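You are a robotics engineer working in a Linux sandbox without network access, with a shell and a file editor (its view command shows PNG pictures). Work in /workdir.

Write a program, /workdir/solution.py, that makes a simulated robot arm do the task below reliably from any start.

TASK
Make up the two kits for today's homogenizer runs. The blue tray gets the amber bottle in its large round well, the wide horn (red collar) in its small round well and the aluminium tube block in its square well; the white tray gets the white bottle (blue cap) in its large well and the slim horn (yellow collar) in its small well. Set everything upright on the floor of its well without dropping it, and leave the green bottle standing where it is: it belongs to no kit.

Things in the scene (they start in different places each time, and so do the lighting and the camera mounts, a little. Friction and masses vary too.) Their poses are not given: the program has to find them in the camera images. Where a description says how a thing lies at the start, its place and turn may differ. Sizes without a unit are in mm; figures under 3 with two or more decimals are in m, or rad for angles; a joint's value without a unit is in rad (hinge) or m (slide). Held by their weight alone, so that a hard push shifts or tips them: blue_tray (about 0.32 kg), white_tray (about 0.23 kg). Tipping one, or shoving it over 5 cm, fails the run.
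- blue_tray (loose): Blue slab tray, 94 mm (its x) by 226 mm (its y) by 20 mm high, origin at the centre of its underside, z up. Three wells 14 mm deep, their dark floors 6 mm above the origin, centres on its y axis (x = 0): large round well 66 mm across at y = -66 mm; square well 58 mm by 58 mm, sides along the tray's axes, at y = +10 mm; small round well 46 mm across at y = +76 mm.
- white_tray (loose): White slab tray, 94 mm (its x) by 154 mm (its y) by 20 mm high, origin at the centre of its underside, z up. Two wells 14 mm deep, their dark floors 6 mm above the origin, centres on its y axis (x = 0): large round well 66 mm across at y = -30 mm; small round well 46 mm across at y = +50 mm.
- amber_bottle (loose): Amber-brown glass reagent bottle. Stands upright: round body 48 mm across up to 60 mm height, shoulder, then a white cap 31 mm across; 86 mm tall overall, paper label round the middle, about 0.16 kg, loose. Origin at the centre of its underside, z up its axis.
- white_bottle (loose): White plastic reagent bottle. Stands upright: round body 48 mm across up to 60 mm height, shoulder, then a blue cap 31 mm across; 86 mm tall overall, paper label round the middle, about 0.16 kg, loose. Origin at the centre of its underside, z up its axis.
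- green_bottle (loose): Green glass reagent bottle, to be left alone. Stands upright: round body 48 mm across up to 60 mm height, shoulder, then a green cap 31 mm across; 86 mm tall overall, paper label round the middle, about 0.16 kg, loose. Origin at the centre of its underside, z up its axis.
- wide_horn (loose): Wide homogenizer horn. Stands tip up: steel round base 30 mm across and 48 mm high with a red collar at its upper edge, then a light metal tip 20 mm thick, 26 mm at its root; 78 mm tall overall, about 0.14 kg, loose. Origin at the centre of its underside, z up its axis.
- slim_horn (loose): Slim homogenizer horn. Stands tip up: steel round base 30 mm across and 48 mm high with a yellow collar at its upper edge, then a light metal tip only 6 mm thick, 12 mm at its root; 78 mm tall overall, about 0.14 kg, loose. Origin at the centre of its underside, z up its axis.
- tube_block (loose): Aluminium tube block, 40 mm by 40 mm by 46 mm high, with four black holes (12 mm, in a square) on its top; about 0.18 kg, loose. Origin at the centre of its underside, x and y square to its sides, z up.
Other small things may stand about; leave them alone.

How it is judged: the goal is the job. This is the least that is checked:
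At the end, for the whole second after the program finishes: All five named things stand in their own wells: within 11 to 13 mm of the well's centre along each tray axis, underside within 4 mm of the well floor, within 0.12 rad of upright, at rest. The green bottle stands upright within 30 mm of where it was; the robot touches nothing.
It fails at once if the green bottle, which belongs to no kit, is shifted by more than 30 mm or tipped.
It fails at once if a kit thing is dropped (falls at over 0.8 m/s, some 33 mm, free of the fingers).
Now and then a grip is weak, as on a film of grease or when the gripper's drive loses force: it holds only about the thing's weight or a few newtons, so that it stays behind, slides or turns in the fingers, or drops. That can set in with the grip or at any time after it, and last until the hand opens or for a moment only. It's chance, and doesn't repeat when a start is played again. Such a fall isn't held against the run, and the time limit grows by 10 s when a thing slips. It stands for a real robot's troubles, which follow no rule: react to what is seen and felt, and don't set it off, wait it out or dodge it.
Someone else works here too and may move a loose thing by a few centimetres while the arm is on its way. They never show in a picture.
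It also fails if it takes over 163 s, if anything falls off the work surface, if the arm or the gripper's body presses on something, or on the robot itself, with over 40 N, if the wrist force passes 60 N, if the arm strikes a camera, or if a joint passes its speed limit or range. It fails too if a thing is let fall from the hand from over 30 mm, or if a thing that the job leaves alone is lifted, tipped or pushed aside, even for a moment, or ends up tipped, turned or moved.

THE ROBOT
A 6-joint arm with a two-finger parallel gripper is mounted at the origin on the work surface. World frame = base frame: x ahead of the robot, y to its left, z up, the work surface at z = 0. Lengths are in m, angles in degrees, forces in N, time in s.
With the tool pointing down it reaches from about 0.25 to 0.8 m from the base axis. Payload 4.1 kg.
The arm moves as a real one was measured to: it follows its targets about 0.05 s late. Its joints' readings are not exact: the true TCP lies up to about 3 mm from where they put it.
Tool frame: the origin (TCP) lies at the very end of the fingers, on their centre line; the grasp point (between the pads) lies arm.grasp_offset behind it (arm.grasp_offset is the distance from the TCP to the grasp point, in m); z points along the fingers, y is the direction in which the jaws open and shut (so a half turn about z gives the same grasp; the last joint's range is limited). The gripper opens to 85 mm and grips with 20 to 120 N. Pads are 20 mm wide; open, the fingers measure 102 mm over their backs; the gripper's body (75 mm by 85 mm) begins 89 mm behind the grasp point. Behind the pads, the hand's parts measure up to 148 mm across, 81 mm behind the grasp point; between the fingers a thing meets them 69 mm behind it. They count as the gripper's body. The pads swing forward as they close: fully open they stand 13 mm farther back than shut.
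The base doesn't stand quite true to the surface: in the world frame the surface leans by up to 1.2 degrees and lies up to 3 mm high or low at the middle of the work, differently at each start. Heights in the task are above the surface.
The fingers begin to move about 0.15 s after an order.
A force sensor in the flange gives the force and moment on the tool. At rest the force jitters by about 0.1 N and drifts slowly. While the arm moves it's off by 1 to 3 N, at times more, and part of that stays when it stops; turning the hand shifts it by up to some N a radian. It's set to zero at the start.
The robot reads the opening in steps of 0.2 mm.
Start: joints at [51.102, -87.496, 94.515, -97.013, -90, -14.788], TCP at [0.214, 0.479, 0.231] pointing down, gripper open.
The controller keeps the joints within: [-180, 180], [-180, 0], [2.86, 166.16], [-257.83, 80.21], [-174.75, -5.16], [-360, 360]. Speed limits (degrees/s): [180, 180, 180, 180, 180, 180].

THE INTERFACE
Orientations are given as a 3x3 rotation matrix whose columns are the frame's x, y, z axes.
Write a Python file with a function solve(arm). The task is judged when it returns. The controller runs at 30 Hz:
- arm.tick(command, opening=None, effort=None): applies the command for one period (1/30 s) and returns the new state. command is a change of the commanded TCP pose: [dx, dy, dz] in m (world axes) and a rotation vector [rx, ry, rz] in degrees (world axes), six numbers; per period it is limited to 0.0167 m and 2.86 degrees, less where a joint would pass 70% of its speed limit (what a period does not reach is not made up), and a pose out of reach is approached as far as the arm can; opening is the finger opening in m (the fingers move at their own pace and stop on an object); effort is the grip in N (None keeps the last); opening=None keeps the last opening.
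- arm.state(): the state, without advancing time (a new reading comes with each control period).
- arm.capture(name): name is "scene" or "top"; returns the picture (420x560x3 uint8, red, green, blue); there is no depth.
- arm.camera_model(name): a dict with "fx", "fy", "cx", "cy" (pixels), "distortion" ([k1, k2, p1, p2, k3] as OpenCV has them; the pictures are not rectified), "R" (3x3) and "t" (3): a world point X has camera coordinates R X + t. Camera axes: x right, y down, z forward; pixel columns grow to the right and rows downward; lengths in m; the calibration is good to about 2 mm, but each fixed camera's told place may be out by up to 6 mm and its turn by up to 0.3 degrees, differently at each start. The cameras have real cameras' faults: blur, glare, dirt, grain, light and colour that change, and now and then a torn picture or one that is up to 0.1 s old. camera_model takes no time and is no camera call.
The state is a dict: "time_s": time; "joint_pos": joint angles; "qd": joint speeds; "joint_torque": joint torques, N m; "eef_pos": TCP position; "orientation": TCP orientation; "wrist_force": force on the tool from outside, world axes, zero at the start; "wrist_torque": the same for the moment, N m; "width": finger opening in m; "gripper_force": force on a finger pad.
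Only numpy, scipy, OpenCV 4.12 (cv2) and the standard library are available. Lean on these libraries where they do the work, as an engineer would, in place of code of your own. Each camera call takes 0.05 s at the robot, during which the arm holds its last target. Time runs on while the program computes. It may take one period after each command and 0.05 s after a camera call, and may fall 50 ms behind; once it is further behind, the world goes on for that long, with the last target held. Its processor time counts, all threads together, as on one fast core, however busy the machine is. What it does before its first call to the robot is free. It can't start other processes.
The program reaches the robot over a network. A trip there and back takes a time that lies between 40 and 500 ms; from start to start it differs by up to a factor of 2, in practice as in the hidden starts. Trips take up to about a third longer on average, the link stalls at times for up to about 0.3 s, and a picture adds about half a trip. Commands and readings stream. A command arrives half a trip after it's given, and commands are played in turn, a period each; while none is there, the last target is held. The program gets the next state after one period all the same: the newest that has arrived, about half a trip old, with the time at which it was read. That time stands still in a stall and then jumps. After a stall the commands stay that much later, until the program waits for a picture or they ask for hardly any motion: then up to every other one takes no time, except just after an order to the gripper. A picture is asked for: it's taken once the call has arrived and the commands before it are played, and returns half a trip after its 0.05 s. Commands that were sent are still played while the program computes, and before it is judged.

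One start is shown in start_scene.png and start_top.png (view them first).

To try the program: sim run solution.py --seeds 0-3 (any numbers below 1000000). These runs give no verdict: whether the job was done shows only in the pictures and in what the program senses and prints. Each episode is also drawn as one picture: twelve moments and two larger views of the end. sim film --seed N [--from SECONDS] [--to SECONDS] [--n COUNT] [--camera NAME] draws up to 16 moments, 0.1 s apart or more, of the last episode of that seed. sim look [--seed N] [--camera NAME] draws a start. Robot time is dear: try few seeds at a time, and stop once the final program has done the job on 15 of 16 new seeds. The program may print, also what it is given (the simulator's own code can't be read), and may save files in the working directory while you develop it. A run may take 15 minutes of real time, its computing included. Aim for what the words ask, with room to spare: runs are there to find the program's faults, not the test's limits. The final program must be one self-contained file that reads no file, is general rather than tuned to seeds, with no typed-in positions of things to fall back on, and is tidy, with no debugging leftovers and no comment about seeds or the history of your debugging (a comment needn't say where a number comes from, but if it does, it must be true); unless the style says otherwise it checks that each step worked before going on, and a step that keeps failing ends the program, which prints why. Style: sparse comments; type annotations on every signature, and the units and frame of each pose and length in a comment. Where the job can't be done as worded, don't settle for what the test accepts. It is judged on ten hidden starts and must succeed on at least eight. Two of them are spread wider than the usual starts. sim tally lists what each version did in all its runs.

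```bash
cd /workdir; ls -la; sim --help; nproc; python3 -V
```

View /workdir/start_scene.png

View /workdir/start_top.png

```text
total 468
drwxr-xr-x  3 agent agent   4096 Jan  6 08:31 .
drwxr-xr-x 23 root  root    4096 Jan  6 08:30 ..
drwxr-xr-x  2 agent agent   4096 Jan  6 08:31 pics
-rw-r--r--  1 agent agent 248705 Jan  1  1970 start_scene.png
-rw-r--r--  1 agent agent 213234 Jan  1  1970 start_top.png
usage: sim [-h] {run,look,film,tally} ...

positional arguments:
  {run,look,film,tally}

options:
  -h, --help            show this help message and exit
4
Python 3.13.15
```

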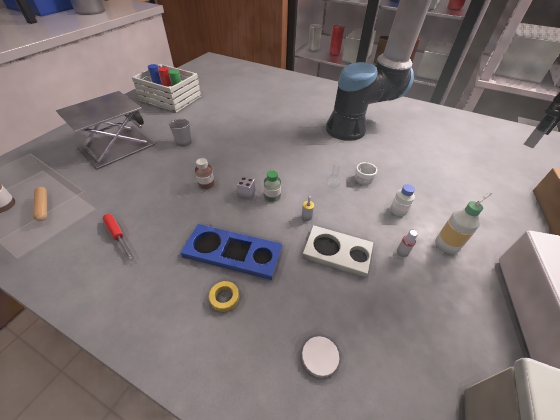

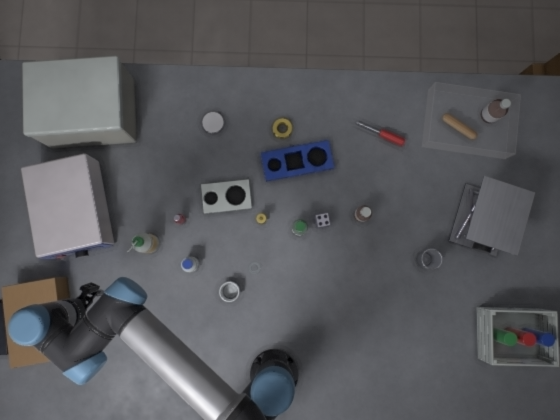

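```bash
cd /workdir; for c in run look film tally; do sim $c --help; done; ls pics; sim look --seed 1; ls pics
```

```text
usage: sim run [-h] [--seeds SEEDS] [--film] program

positional arguments:
  program

options:
  -h, --help     show this help message and exit
  --seeds SEEDS
  --film
usage: sim look [-h] [--seed SEED] [--camera CAMERA]

options:
  -h, --help       show this help message and exit
  --seed SEED
  --camera CAMERA
usage: sim film [-h] [--seed SEED] [--from START] [--to STOP] [--n N]
                [--camera CAMERA]

options:
  -h, --help       show this help message and exit
  --seed SEED
  --from START
  --to STOP
  --n N
  --camera CAMERA
usage: sim tally [-h] [program]

positional arguments:
  program

options:
  -h, --help  show this help message and exit
picture: /workdir/pics/look_1.png
look_1.png
```

```bash
cd /workdir; mkdir -p data; cat > grab.py <<'E'
import numpy as np, pickle, time, os
def solve(arm):
    s=arm.state(); print(s, arm.grasp_offset)
    d={'state':s,'cam':{n:arm.camera_model(n) for n in('scene','top')},'img':{'scene':[],'top':[]}}
    for i in range(4):
        for n in('scene','top'):
            d['img'][n].append(arm.capture(n)); print(round(arm.state()['time_s'],3),end=' ')
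    print(d['cam'])
    k=len(os.listdir('/workdir/data'))
    pickle.dump(d,open('/workdir/data/g_%d_%d.pkl'%(time.time()*1000,os.getpid()),'wb'))
E
time sim run grab.py --seeds 0-1; ls data pics
```

View /workdir/pics/look_1.png

```text
seed 0: ran (2.57 s)
  peaks (forces smoothed over 0.04 s; joint_speed as a share of its limit): {'wrist_N': 0.02, 'joint_speed': 0.0}
  printed:
    {'time_s': 0.0, 'joint_pos': array([ 51.10210575, -87.49615571,  94.51534707, -97.01321387,
           -90.00021046, -14.78849906]), 'qd': array([ 0.01532129, -0.00950493, -0.03301128, -0.02663305, -0.03422311,
           -0.0084382 ]), 'joint_torque': array([-2.91369082e-03, -2.51626912e+01, -2.29173555e+01, -2.57296049e+00,
           -2.90875695e-02,  2.56058644e-02]), 'eef_pos': array([0.21445061, 0.4791878 , 0.23115472]), 'orientation': array([[ 4.08480135e-01,  9.12767207e-01, -6.26516575e-05],
           [ 9.12767204e-01, -4.08480140e-01, -8.35005529e-05],
           [-1.01808524e-04, -2.30780611e-05, -9.99999995e-01]]), 'wrist_force': array([0., 0., 0.]), 'wrist_torque': array([-3.07194935e-05, -4.32233088e-04,  2.61462290e-04]), 'gripper_force': 0.0, 'width': 0.085374} 0.0188
    0.125 0.283 0.442 0.6 0.758 0.917 1.075 1.233 {'scene': {'fx': 290.65555555555557, 'fy': 290.65555555555557, 'cx': 279.5, 'cy': 209.5, 'distortion': array([ 0.001 , -0.0002,  0.    ,  0.    ,  0.    ]), 'R': array([[-0.43287737,  0.90127796,  0.01775439],
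           [ 0.67748967,  0.33825968, -0.65313714],
           [-0.59466371, -0.27069987, -0.75703147]]), 't': array([ 0.20808178, -0.32303185,  1.10184889])}, 'top': {'fx': 470.0675, 'fy': 470.0675, 'cx': 279.5, 'cy': 209.5, 'distortion': array([0., 0., 0., 0., 0.]), 'R': array([[-0.00733931, -0.99992322, -0.00998457],
           [-0.99301717,  0.00846355, -0.11766592],
           [ 0.11774139,  0.00905126, -0.99300304]]), 't': array([-6.84368525e-04,  5.16188485e-01,  1.45140452e+00])}}
seed 1: ran (2.61 s)
  peaks (forces smoothed over 0.04 s; joint_speed as a share of its limit): {'wrist_N': 0.02, 'joint_speed': 0.0}
  printed:
    {'time_s': 0.0, 'joint_pos': array([ 51.10210575, -87.49615571,  94.51534707, -97.01321387,
           -90.00021046, -14.78781151]), 'qd': array([-0.00931847,  0.00767493, -0.0317373 , -0.00706818,  0.02793427,
            0.02936756]), 'joint_torque': array([ -0.434297  , -24.43993795, -22.96611716,  -2.59621944,
             0.03319748,   0.0596313 ]), 'eef_pos': array([0.21445061, 0.4791878 , 0.23115472]), 'orientation': array([[ 4.08491089e-01,  9.12762306e-01, -6.26516575e-05],
           [ 9.12762302e-01, -4.08491093e-01, -8.35005529e-05],
           [-1.01808801e-04, -2.30768394e-05, -9.99999995e-01]]), 'wrist_force': array([0., 0., 0.]), 'wrist_torque': array([0.00500983, 0.00333969, 0.00188776]), 'gripper_force': 0.0, 'width': 0.085374} 0.0188
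    0.125 0.292 0.458 0.617 0.783 0.95 1.108 1.267 {'scene': {'fx': 290.65555555555557, 'fy': 290.65555555555557, 'cx': 279.5, 'cy': 209.5, 'distortion': array([ 0.001 , -0.0002,  0.    ,  0.    ,  0.    ]), 'R': array([[-0.37861116,  0.92547765,  0.01202972],
           [ 0.67427522,  0.28470175, -0.68139405],
           [-0.63403984, -0.24987205, -0.7318179 ]]), 't': array([ 0.17202707, -0.32978444,  1.08620076])}, 'top': {'fx': 470.0675, 'fy': 470.0675, 'cx': 279.5, 'cy': 209.5, 'distortion': array([0., 0., 0., 0., 0.]), 'R': array([[-2.01036717e-02, -9.99794047e-01, -2.77598556e-03],
           [-9.93887071e-01,  2.02862120e-02, -1.08521705e-01],
           [ 1.08555668e-01,  5.77331440e-04, -9.94090204e-01]]), 't': array([0.02201143, 0.51182499, 1.47631927])}}
2 run
data:
g_1799224354126_953.pkl
g_1799224355186_952.pkl

pics:
look_1.png

real	0m6.361s
user	0m0.026s
sys	0m0.004s
```

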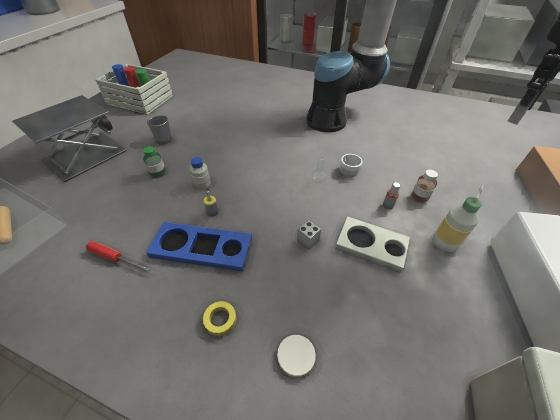

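```bash
cd /workdir; rm data/*; cat > grab.py <<'E'
import numpy as np, pickle, time, os
def solve(arm):
    s=arm.state()
    d={'state':s,'cam':{n:arm.camera_model(n) for n in('scene','top')},'img':{'scene':[],'top':[]}}
    for i in range(3):
        for n in('scene','top'):
            d['img'][n].append(arm.capture(n))
    key='%.5f'%d['cam']['top']['t'][0]
    print('KEY',key,round(arm.state()['time_s']/6,3))
    pickle.dump(d,open('/workdir/data/g_%s.pkl'%key,'wb'))
E
sim run grab.py --seeds 0-29 > grab.log; python3 - <<'E'
import re,os
t=open('grab.log').read()
for s,k,l in re.findall(r'seed (\d+):.*?KEY (\S+) (\S+)',t,re.S):
    os.rename(f'data/g_{k}.pkl',f'data/s{s}.pkl'); print(s,l,end='; ')
E
cat > sheet.py <<'E'
import pickle,cv2,numpy as np
for name,crop in(('top',(100,320,110,450)),('scene',(110,330,110,480))):
  for j in range(3):
    T=[]
    for s in range(j*12,min(30,j*12+12)):
        d=pickle.load(open(f'data/s{s}.pkl','rb')); im=d['img'][name][0][crop[0]:crop[1],crop[2]:crop[3],::-1]
        im=cv2.resize(im,None,fx=1.6,fy=1.6,interpolation=cv2.INTER_CUBIC); cv2.putText(im,str(s),(5,20),0,.7,(0,255,255),2);T.append(im)
    cv2.imwrite(f'pics/sheet_{name}{j}.png',np.vstack([np.hstack(T[i:i+3]) for i in range(0,len(T),3)]))
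E
python3 sheet.py
```

View /workdir/pics/sheet_top0.png

View /workdir/pics/sheet_scene0.png

```text
0 0.153; 1 0.158; 2 0.156; 3 0.207; 4 0.218; 5 0.182; 6 0.151; 7 0.154; 8 0.208; 9 0.21; 10 0.215; 11 0.169; 12 0.161; 13 0.143; 14 0.16; 15 0.144; 16 0.193; 17 0.212; 18 0.196; 19 0.163; 20 0.2; 21 0.189; 22 0.186; 23 0.15; 24 0.19; 25 0.16; 26 0.15; 27 0.204; 28 0.164; 29 0.149;
```

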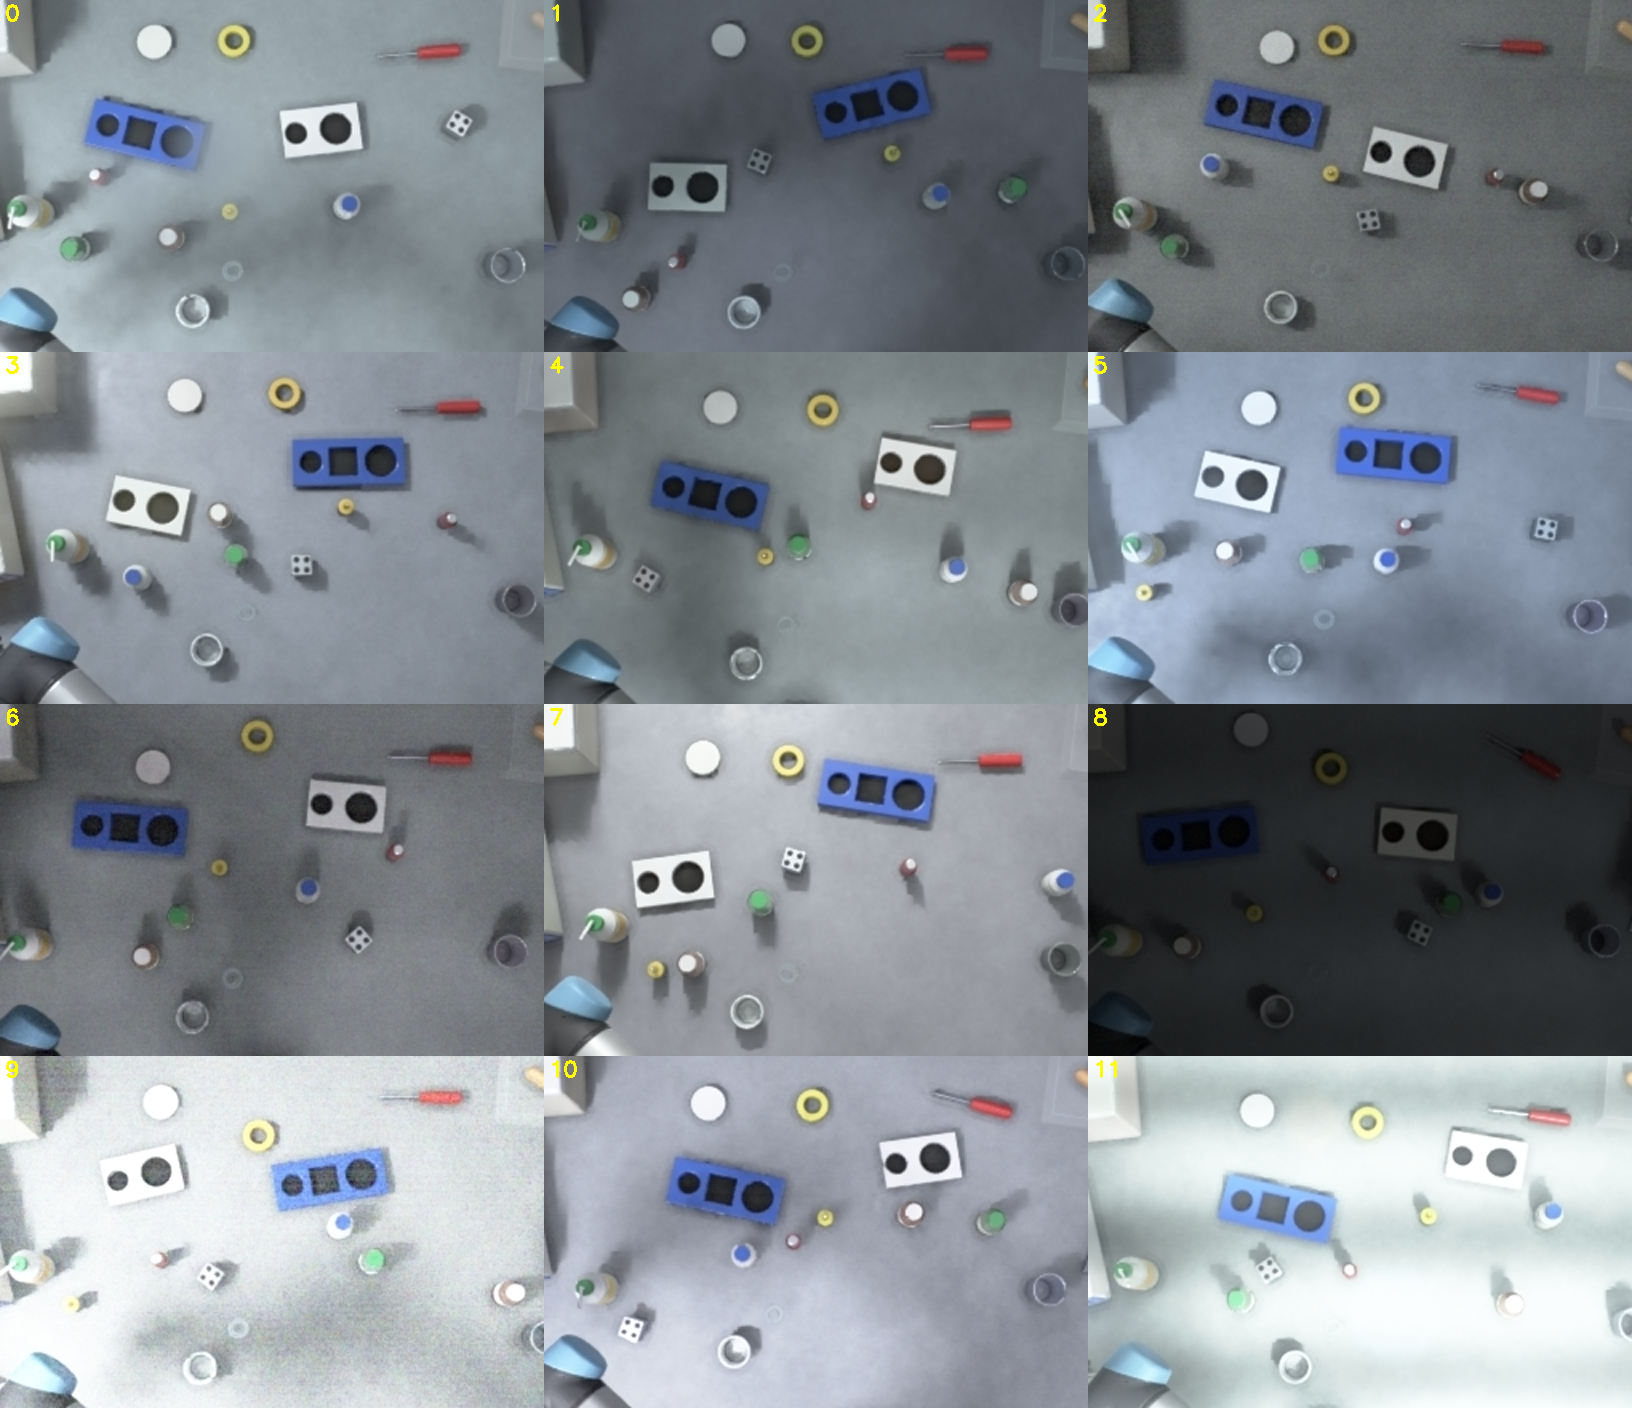

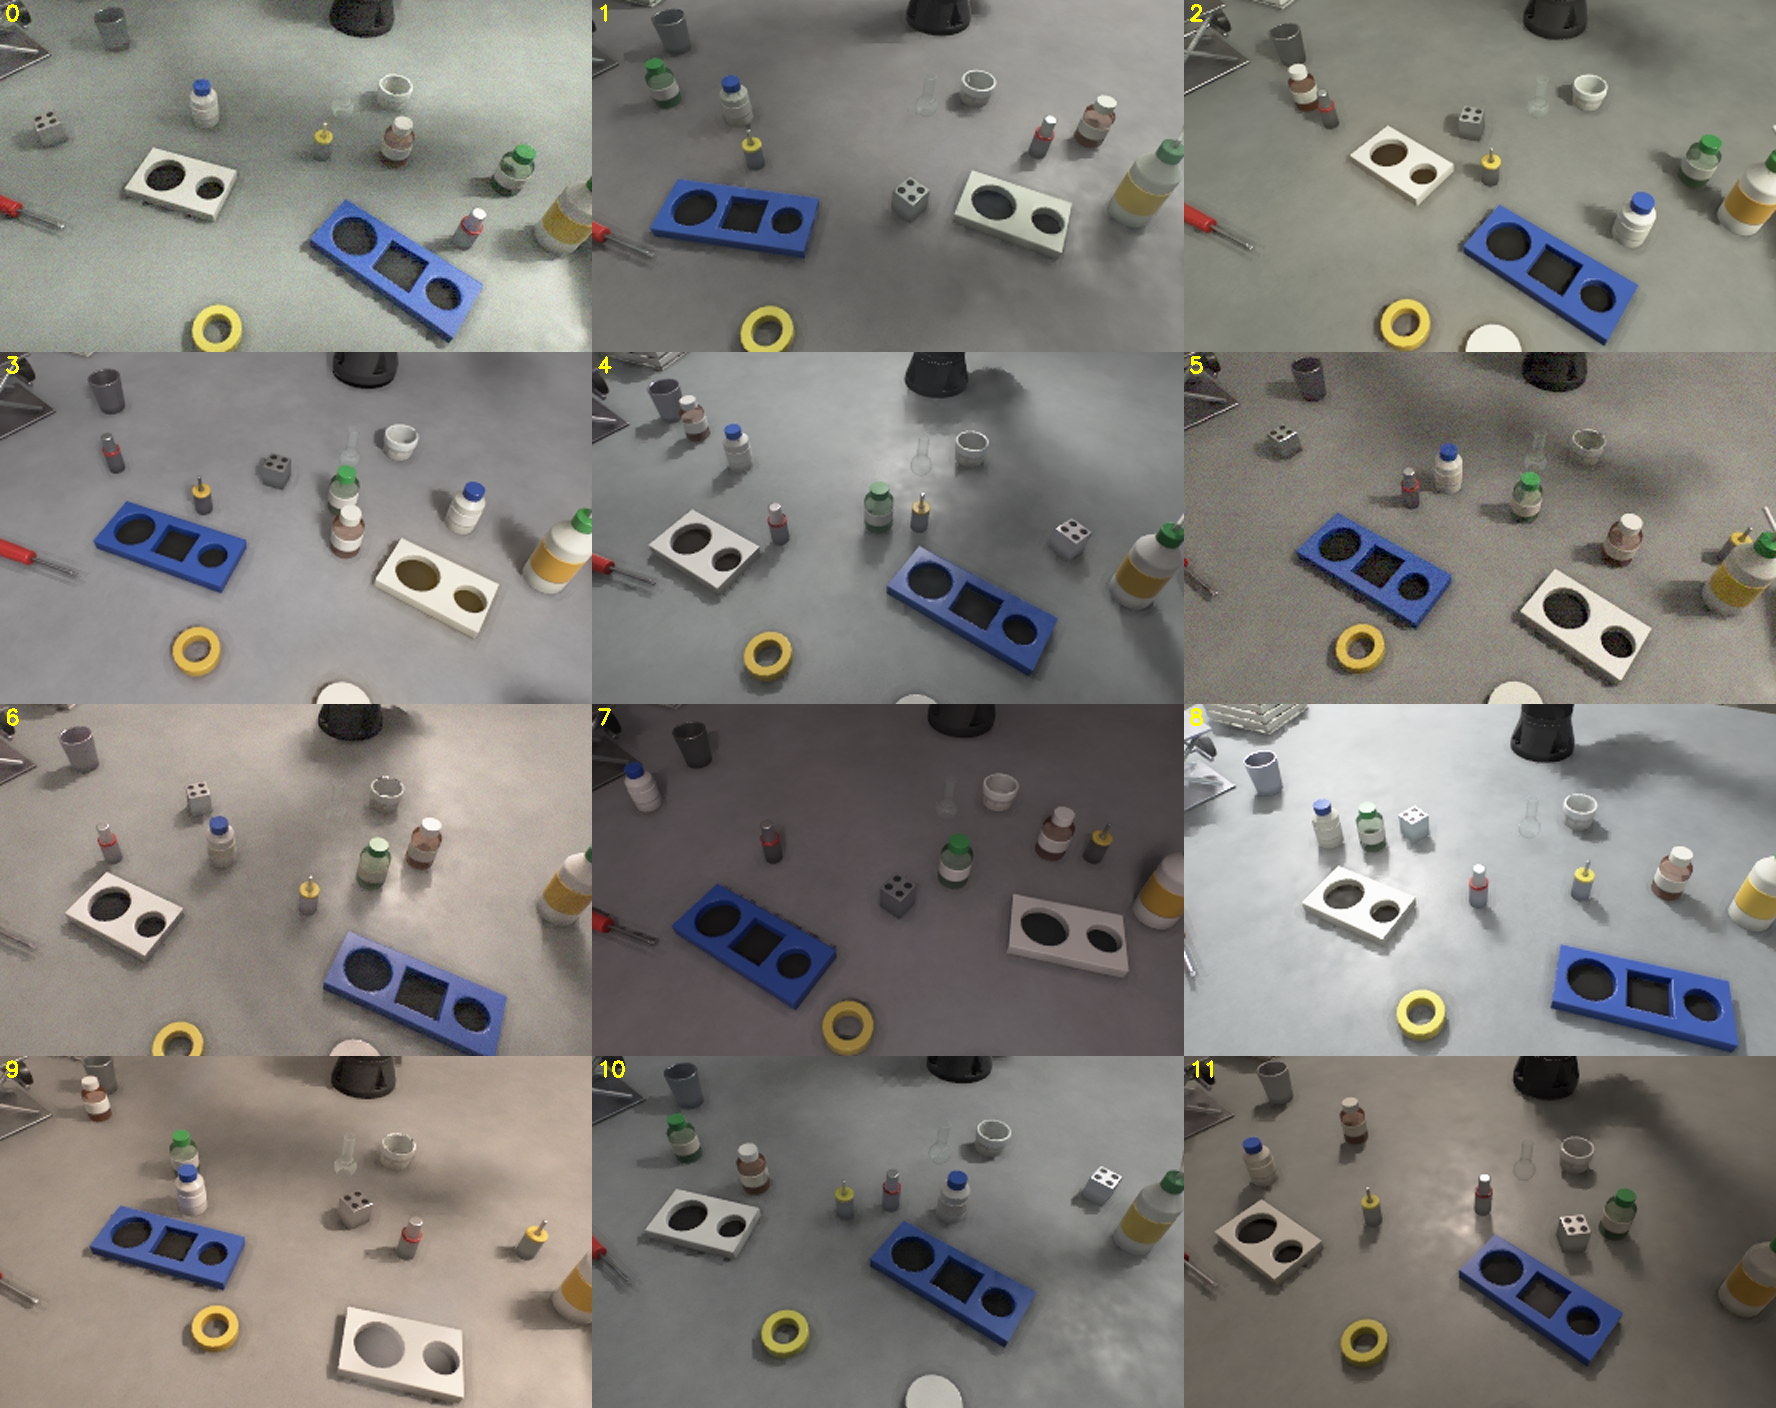

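View /workdir/pics/sheet_top1.png

View /workdir/pics/sheet_scene1.png

```bash
cd /workdir; python3 - <<'E'
import pickle,cv2,numpy as np
T=[]
for s in (3,7):
    d=pickle.load(open(f'data/s{s}.pkl','rb'))
    for n,c in(('top',(130,300,130,420)),('scene',(130,300,150,440))):
        im=np.mean(d['img'][n],0).astype(np.uint8)[c[0]:c[1],c[2]:c[3],::-1]
        T.append(cv2.resize(im,None,fx=3.4,fy=3.4,interpolation=cv2.INTER_CUBIC))
cv2.imwrite('pics/z.png',np.vstack([np.hstack(T[:2]),np.hstack(T[2:])]))
for s in range(30):
    d=pickle.load(open(f'data/s{s}.pkl','rb'))
    print(s,[ (np.round(-c['R'].T@c['t'],3).tolist(),round(c['fx'],1),[round(float(i.mean()),1) for i in d['img'][n]]) for n,c in d['cam'].items()])
E
```

View /workdir/pics/z.png

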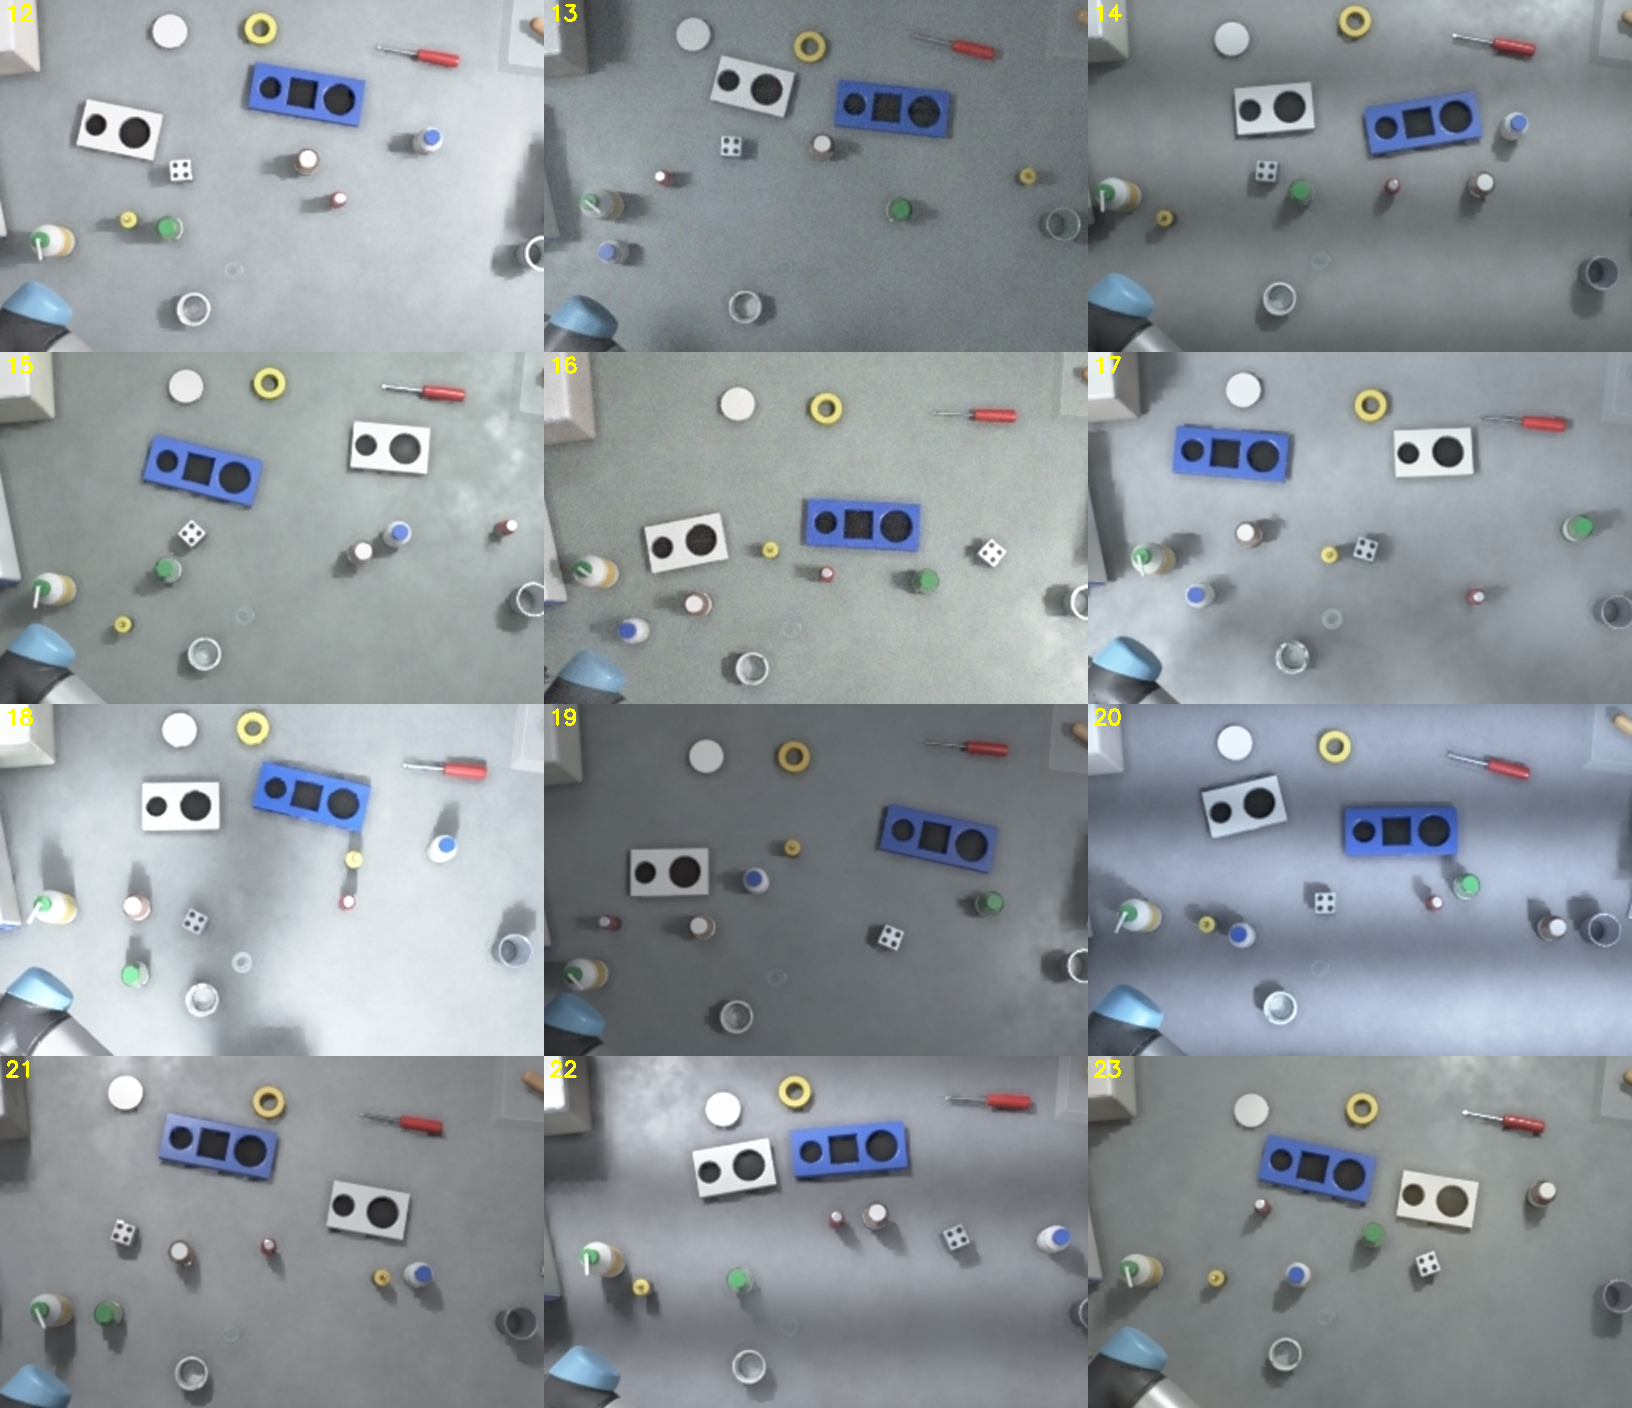

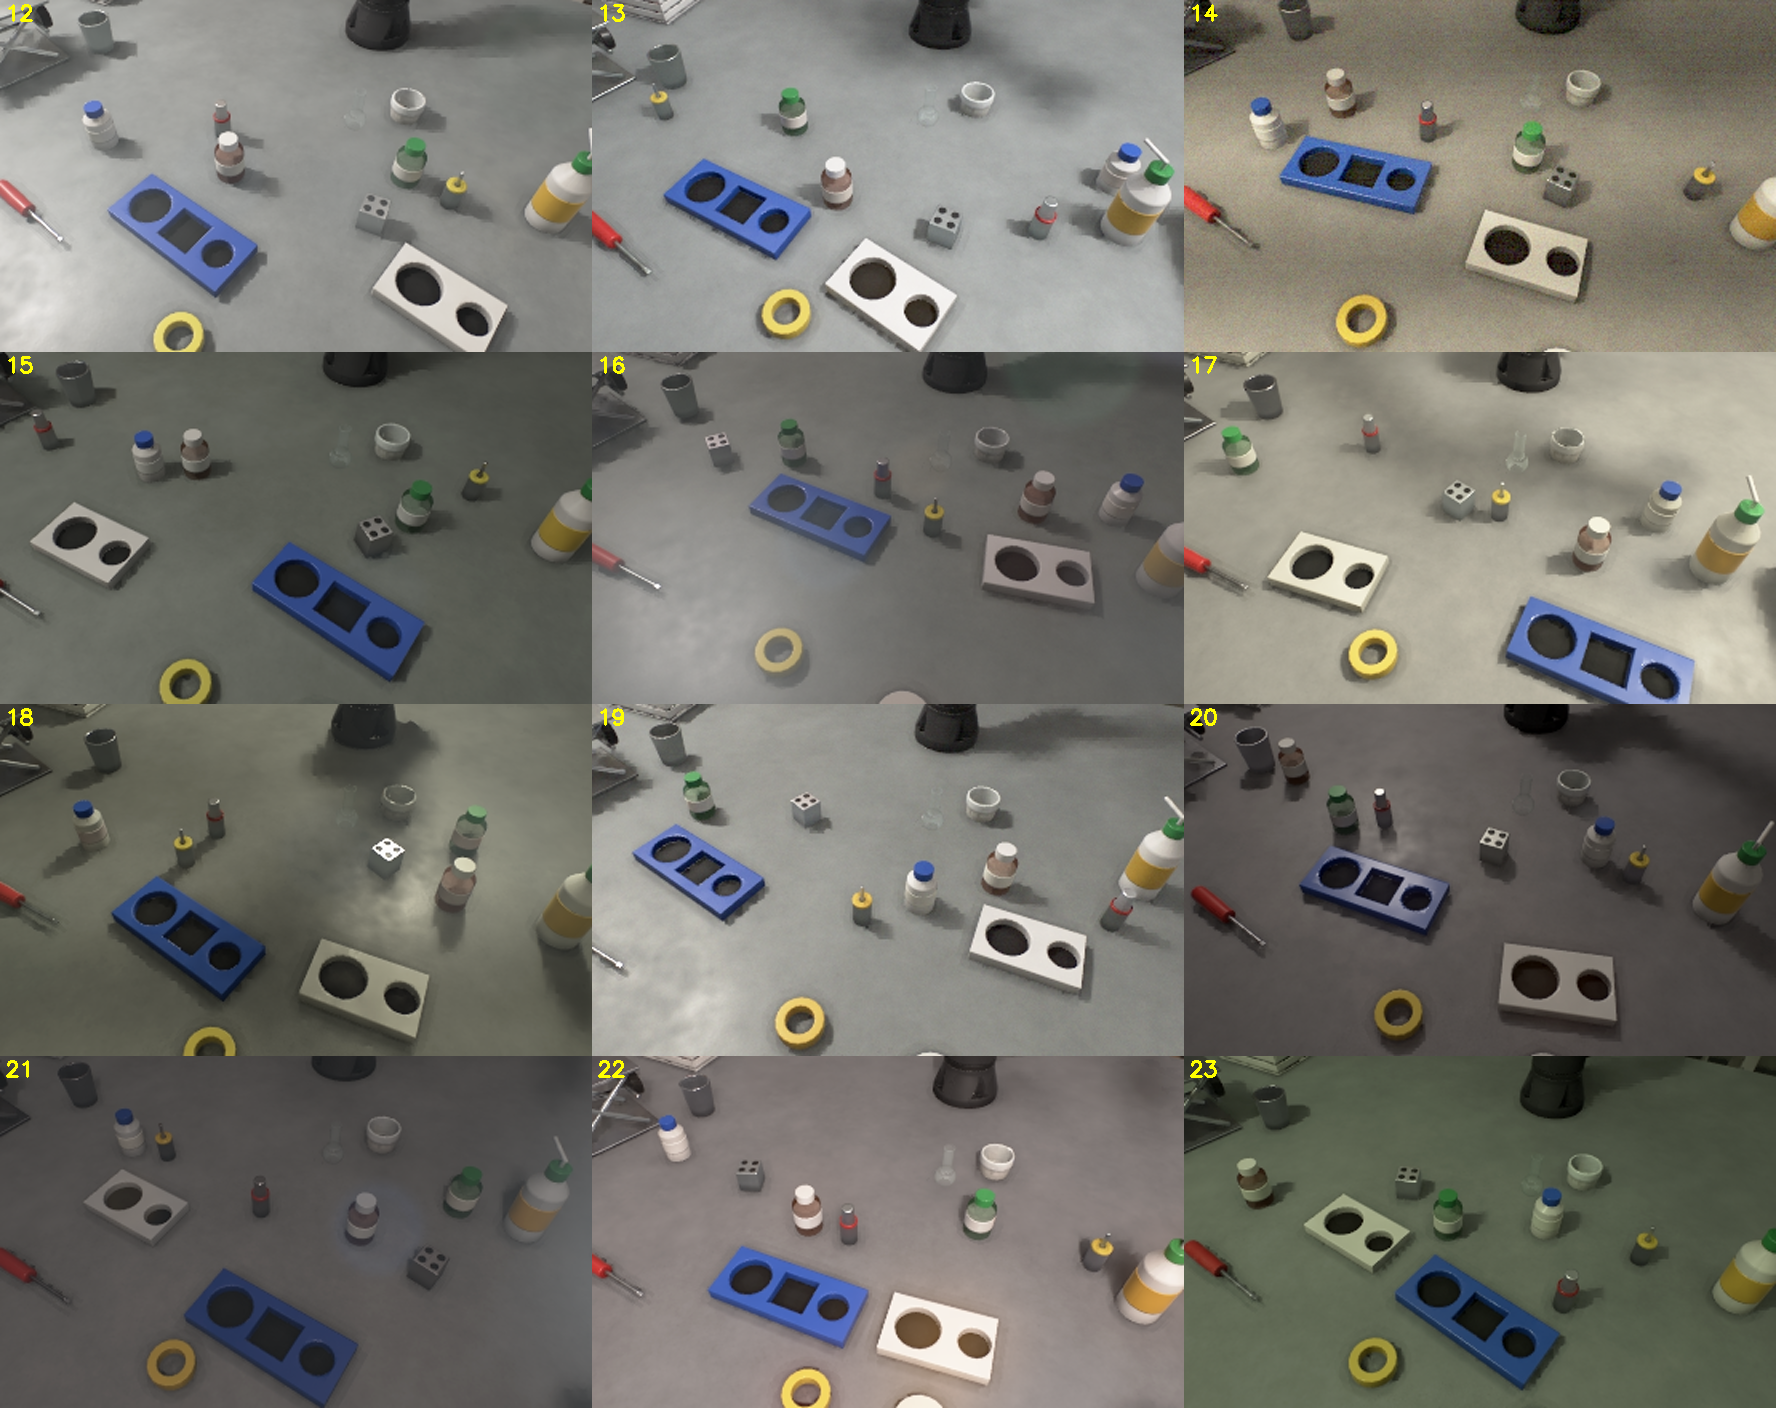

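```text
0 [([0.964, 0.22, 0.619], 290.7, [136.2, 135.4, 136.1]), ([0.342, -0.018, 1.502], 470.1, [147.9, 150.1, 149.2])]
1 [([0.976, 0.206, 0.568], 290.7, [111.1, 111.5, 118.3]), ([0.349, 0.011, 1.523], 470.1, [89.0, 89.0, 89.0])]
2 [([0.981, 0.225, 0.604], 290.7, [119.2, 117.8, 117.7]), ([0.33, 0.005, 1.525], 470.1, [100.5, 99.7, 100.1])]
3 [([0.97, 0.214, 0.61], 290.7, [125.5, 125.6, 125.5]), ([0.318, 0.0, 1.521], 470.1, [138.6, 138.8, 135.6])]
4 [([0.987, 0.245, 0.598], 290.7, [103.7, 107.0, 102.8]), ([0.343, 0.001, 1.529], 470.1, [118.6, 121.3, 116.8])]
5 [([0.97, 0.204, 0.603], 290.7, [109.4, 115.1, 105.5]), ([0.334, -0.005, 1.511], 470.1, [144.9, 144.9, 144.9])]
6 [([0.974, 0.219, 0.604], 290.7, [125.1, 125.2, 128.8]), ([0.382, -0.01, 1.518], 470.1, [98.9, 99.3, 98.7])]
7 [([0.953, 0.2, 0.584], 290.7, [69.6, 69.8, 74.0]), ([0.306, -0.025, 1.504], 470.1, [152.6, 149.4, 146.5])]
8 [([1.001, 0.227, 0.571], 290.7, [147.2, 147.2, 147.2]), ([0.366, 0.02, 1.517], 470.1, [32.2, 33.0, 32.2])]
9 [([0.979, 0.238, 0.579], 290.7, [130.5, 129.7, 133.5]), ([0.355, 0.019, 1.527], 470.1, [206.1, 206.2, 205.9])]
10 [([0.975, 0.227, 0.596], 290.7, [102.0, 112.7, 120.1]), ([0.381, -0.012, 1.534], 470.1, [162.8, 162.1, 166.8])]
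11 [([0.954, 0.247, 0.599], 290.7, [86.7, 86.7, 86.7]), ([0.319, 0.011, 1.527], 470.1, [204.9, 205.0, 208.1])]
12 [([0.962, 0.239, 0.615], 290.7, [135.3, 125.5, 131.1]), ([0.323, 0.03, 1.513], 470.1, [174.2, 174.2, 179.3])]
13 [([0.995, 0.225, 0.6], 290.7, [134.9, 128.8, 128.8]), ([0.376, -0.002, 1.529], 470.1, [116.2, 116.2, 116.1])]
14 [([0.977, 0.221, 0.596], 290.7, [118.4, 122.2, 120.4]), ([0.341, 0.02, 1.516], 470.1, [117.3, 119.3, 116.0])]
15 [([0.964, 0.193, 0.588], 290.7, [84.7, 86.5, 82.8]), ([0.326, -0.01, 1.523], 470.1, [151.1, 151.1, 150.4])]
16 [([0.99, 0.228, 0.586], 290.7, [95.3, 97.5, 97.5]), ([0.339, -0.001, 1.526], 470.1, [154.2, 156.5, 156.9])]
17 [([0.974, 0.202, 0.606], 290.7, [137.9, 127.7, 136.3]), ([0.355, -0.003, 1.511], 470.1, [151.6, 155.3, 152.5])]
18 [([0.967, 0.228, 0.591], 290.7, [83.5, 83.6, 87.6]), ([0.319, -0.013, 1.523], 470.1, [189.8, 189.7, 189.8])]
19 [([0.986, 0.215, 0.598], 290.7, [128.0, 131.0, 120.0]), ([0.34, -0.014, 1.518], 470.1, [99.8, 100.6, 100.7])]
20 [([0.969, 0.219, 0.62], 290.7, [66.0, 66.5, 68.4]), ([0.338, 0.045, 1.525], 470.1, [139.6, 136.1, 134.1])]
21 [([0.976, 0.213, 0.607], 290.7, [74.0, 76.4, 73.7]), ([0.382, 0.039, 1.514], 470.1, [115.7, 116.4, 115.7])]
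22 [([0.981, 0.246, 0.602], 290.7, [123.0, 128.4, 128.4]), ([0.34, 0.005, 1.498], 470.1, [138.6, 137.4, 135.0])]
23 [([0.966, 0.237, 0.594], 290.7, [75.6, 82.6, 82.3]), ([0.336, 0.029, 1.535], 470.1, [122.5, 122.2, 122.2])]
24 [([0.97, 0.213, 0.587], 290.7, [106.4, 110.0, 98.4]), ([0.327, 0.004, 1.512], 470.1, [73.3, 75.0, 73.3])]
25 [([0.98, 0.242, 0.592], 290.7, [75.5, 79.2, 76.1]), ([0.355, 0.002, 1.531], 470.1, [132.5, 131.3, 132.8])]
26 [([0.976, 0.216, 0.583], 290.7, [88.7, 95.3, 82.0]), ([0.365, 0.032, 1.528], 470.1, [132.3, 134.1, 134.1])]
27 [([0.975, 0.233, 0.612], 290.7, [158.0, 158.0, 157.7]), ([0.315, 0.006, 1.527], 470.1, [137.4, 137.5, 138.0])]
28 [([0.955, 0.246, 0.583], 290.7, [126.4, 125.7, 126.2]), ([0.339, -0.001, 1.53], 470.1, [55.7, 55.8, 56.4])]
29 [([0.992, 0.227, 0.6], 290.7, [136.8, 139.7, 136.9]), ([0.358, 0.023, 1.502], 470.1, [120.5, 117.8, 120.4])]
```

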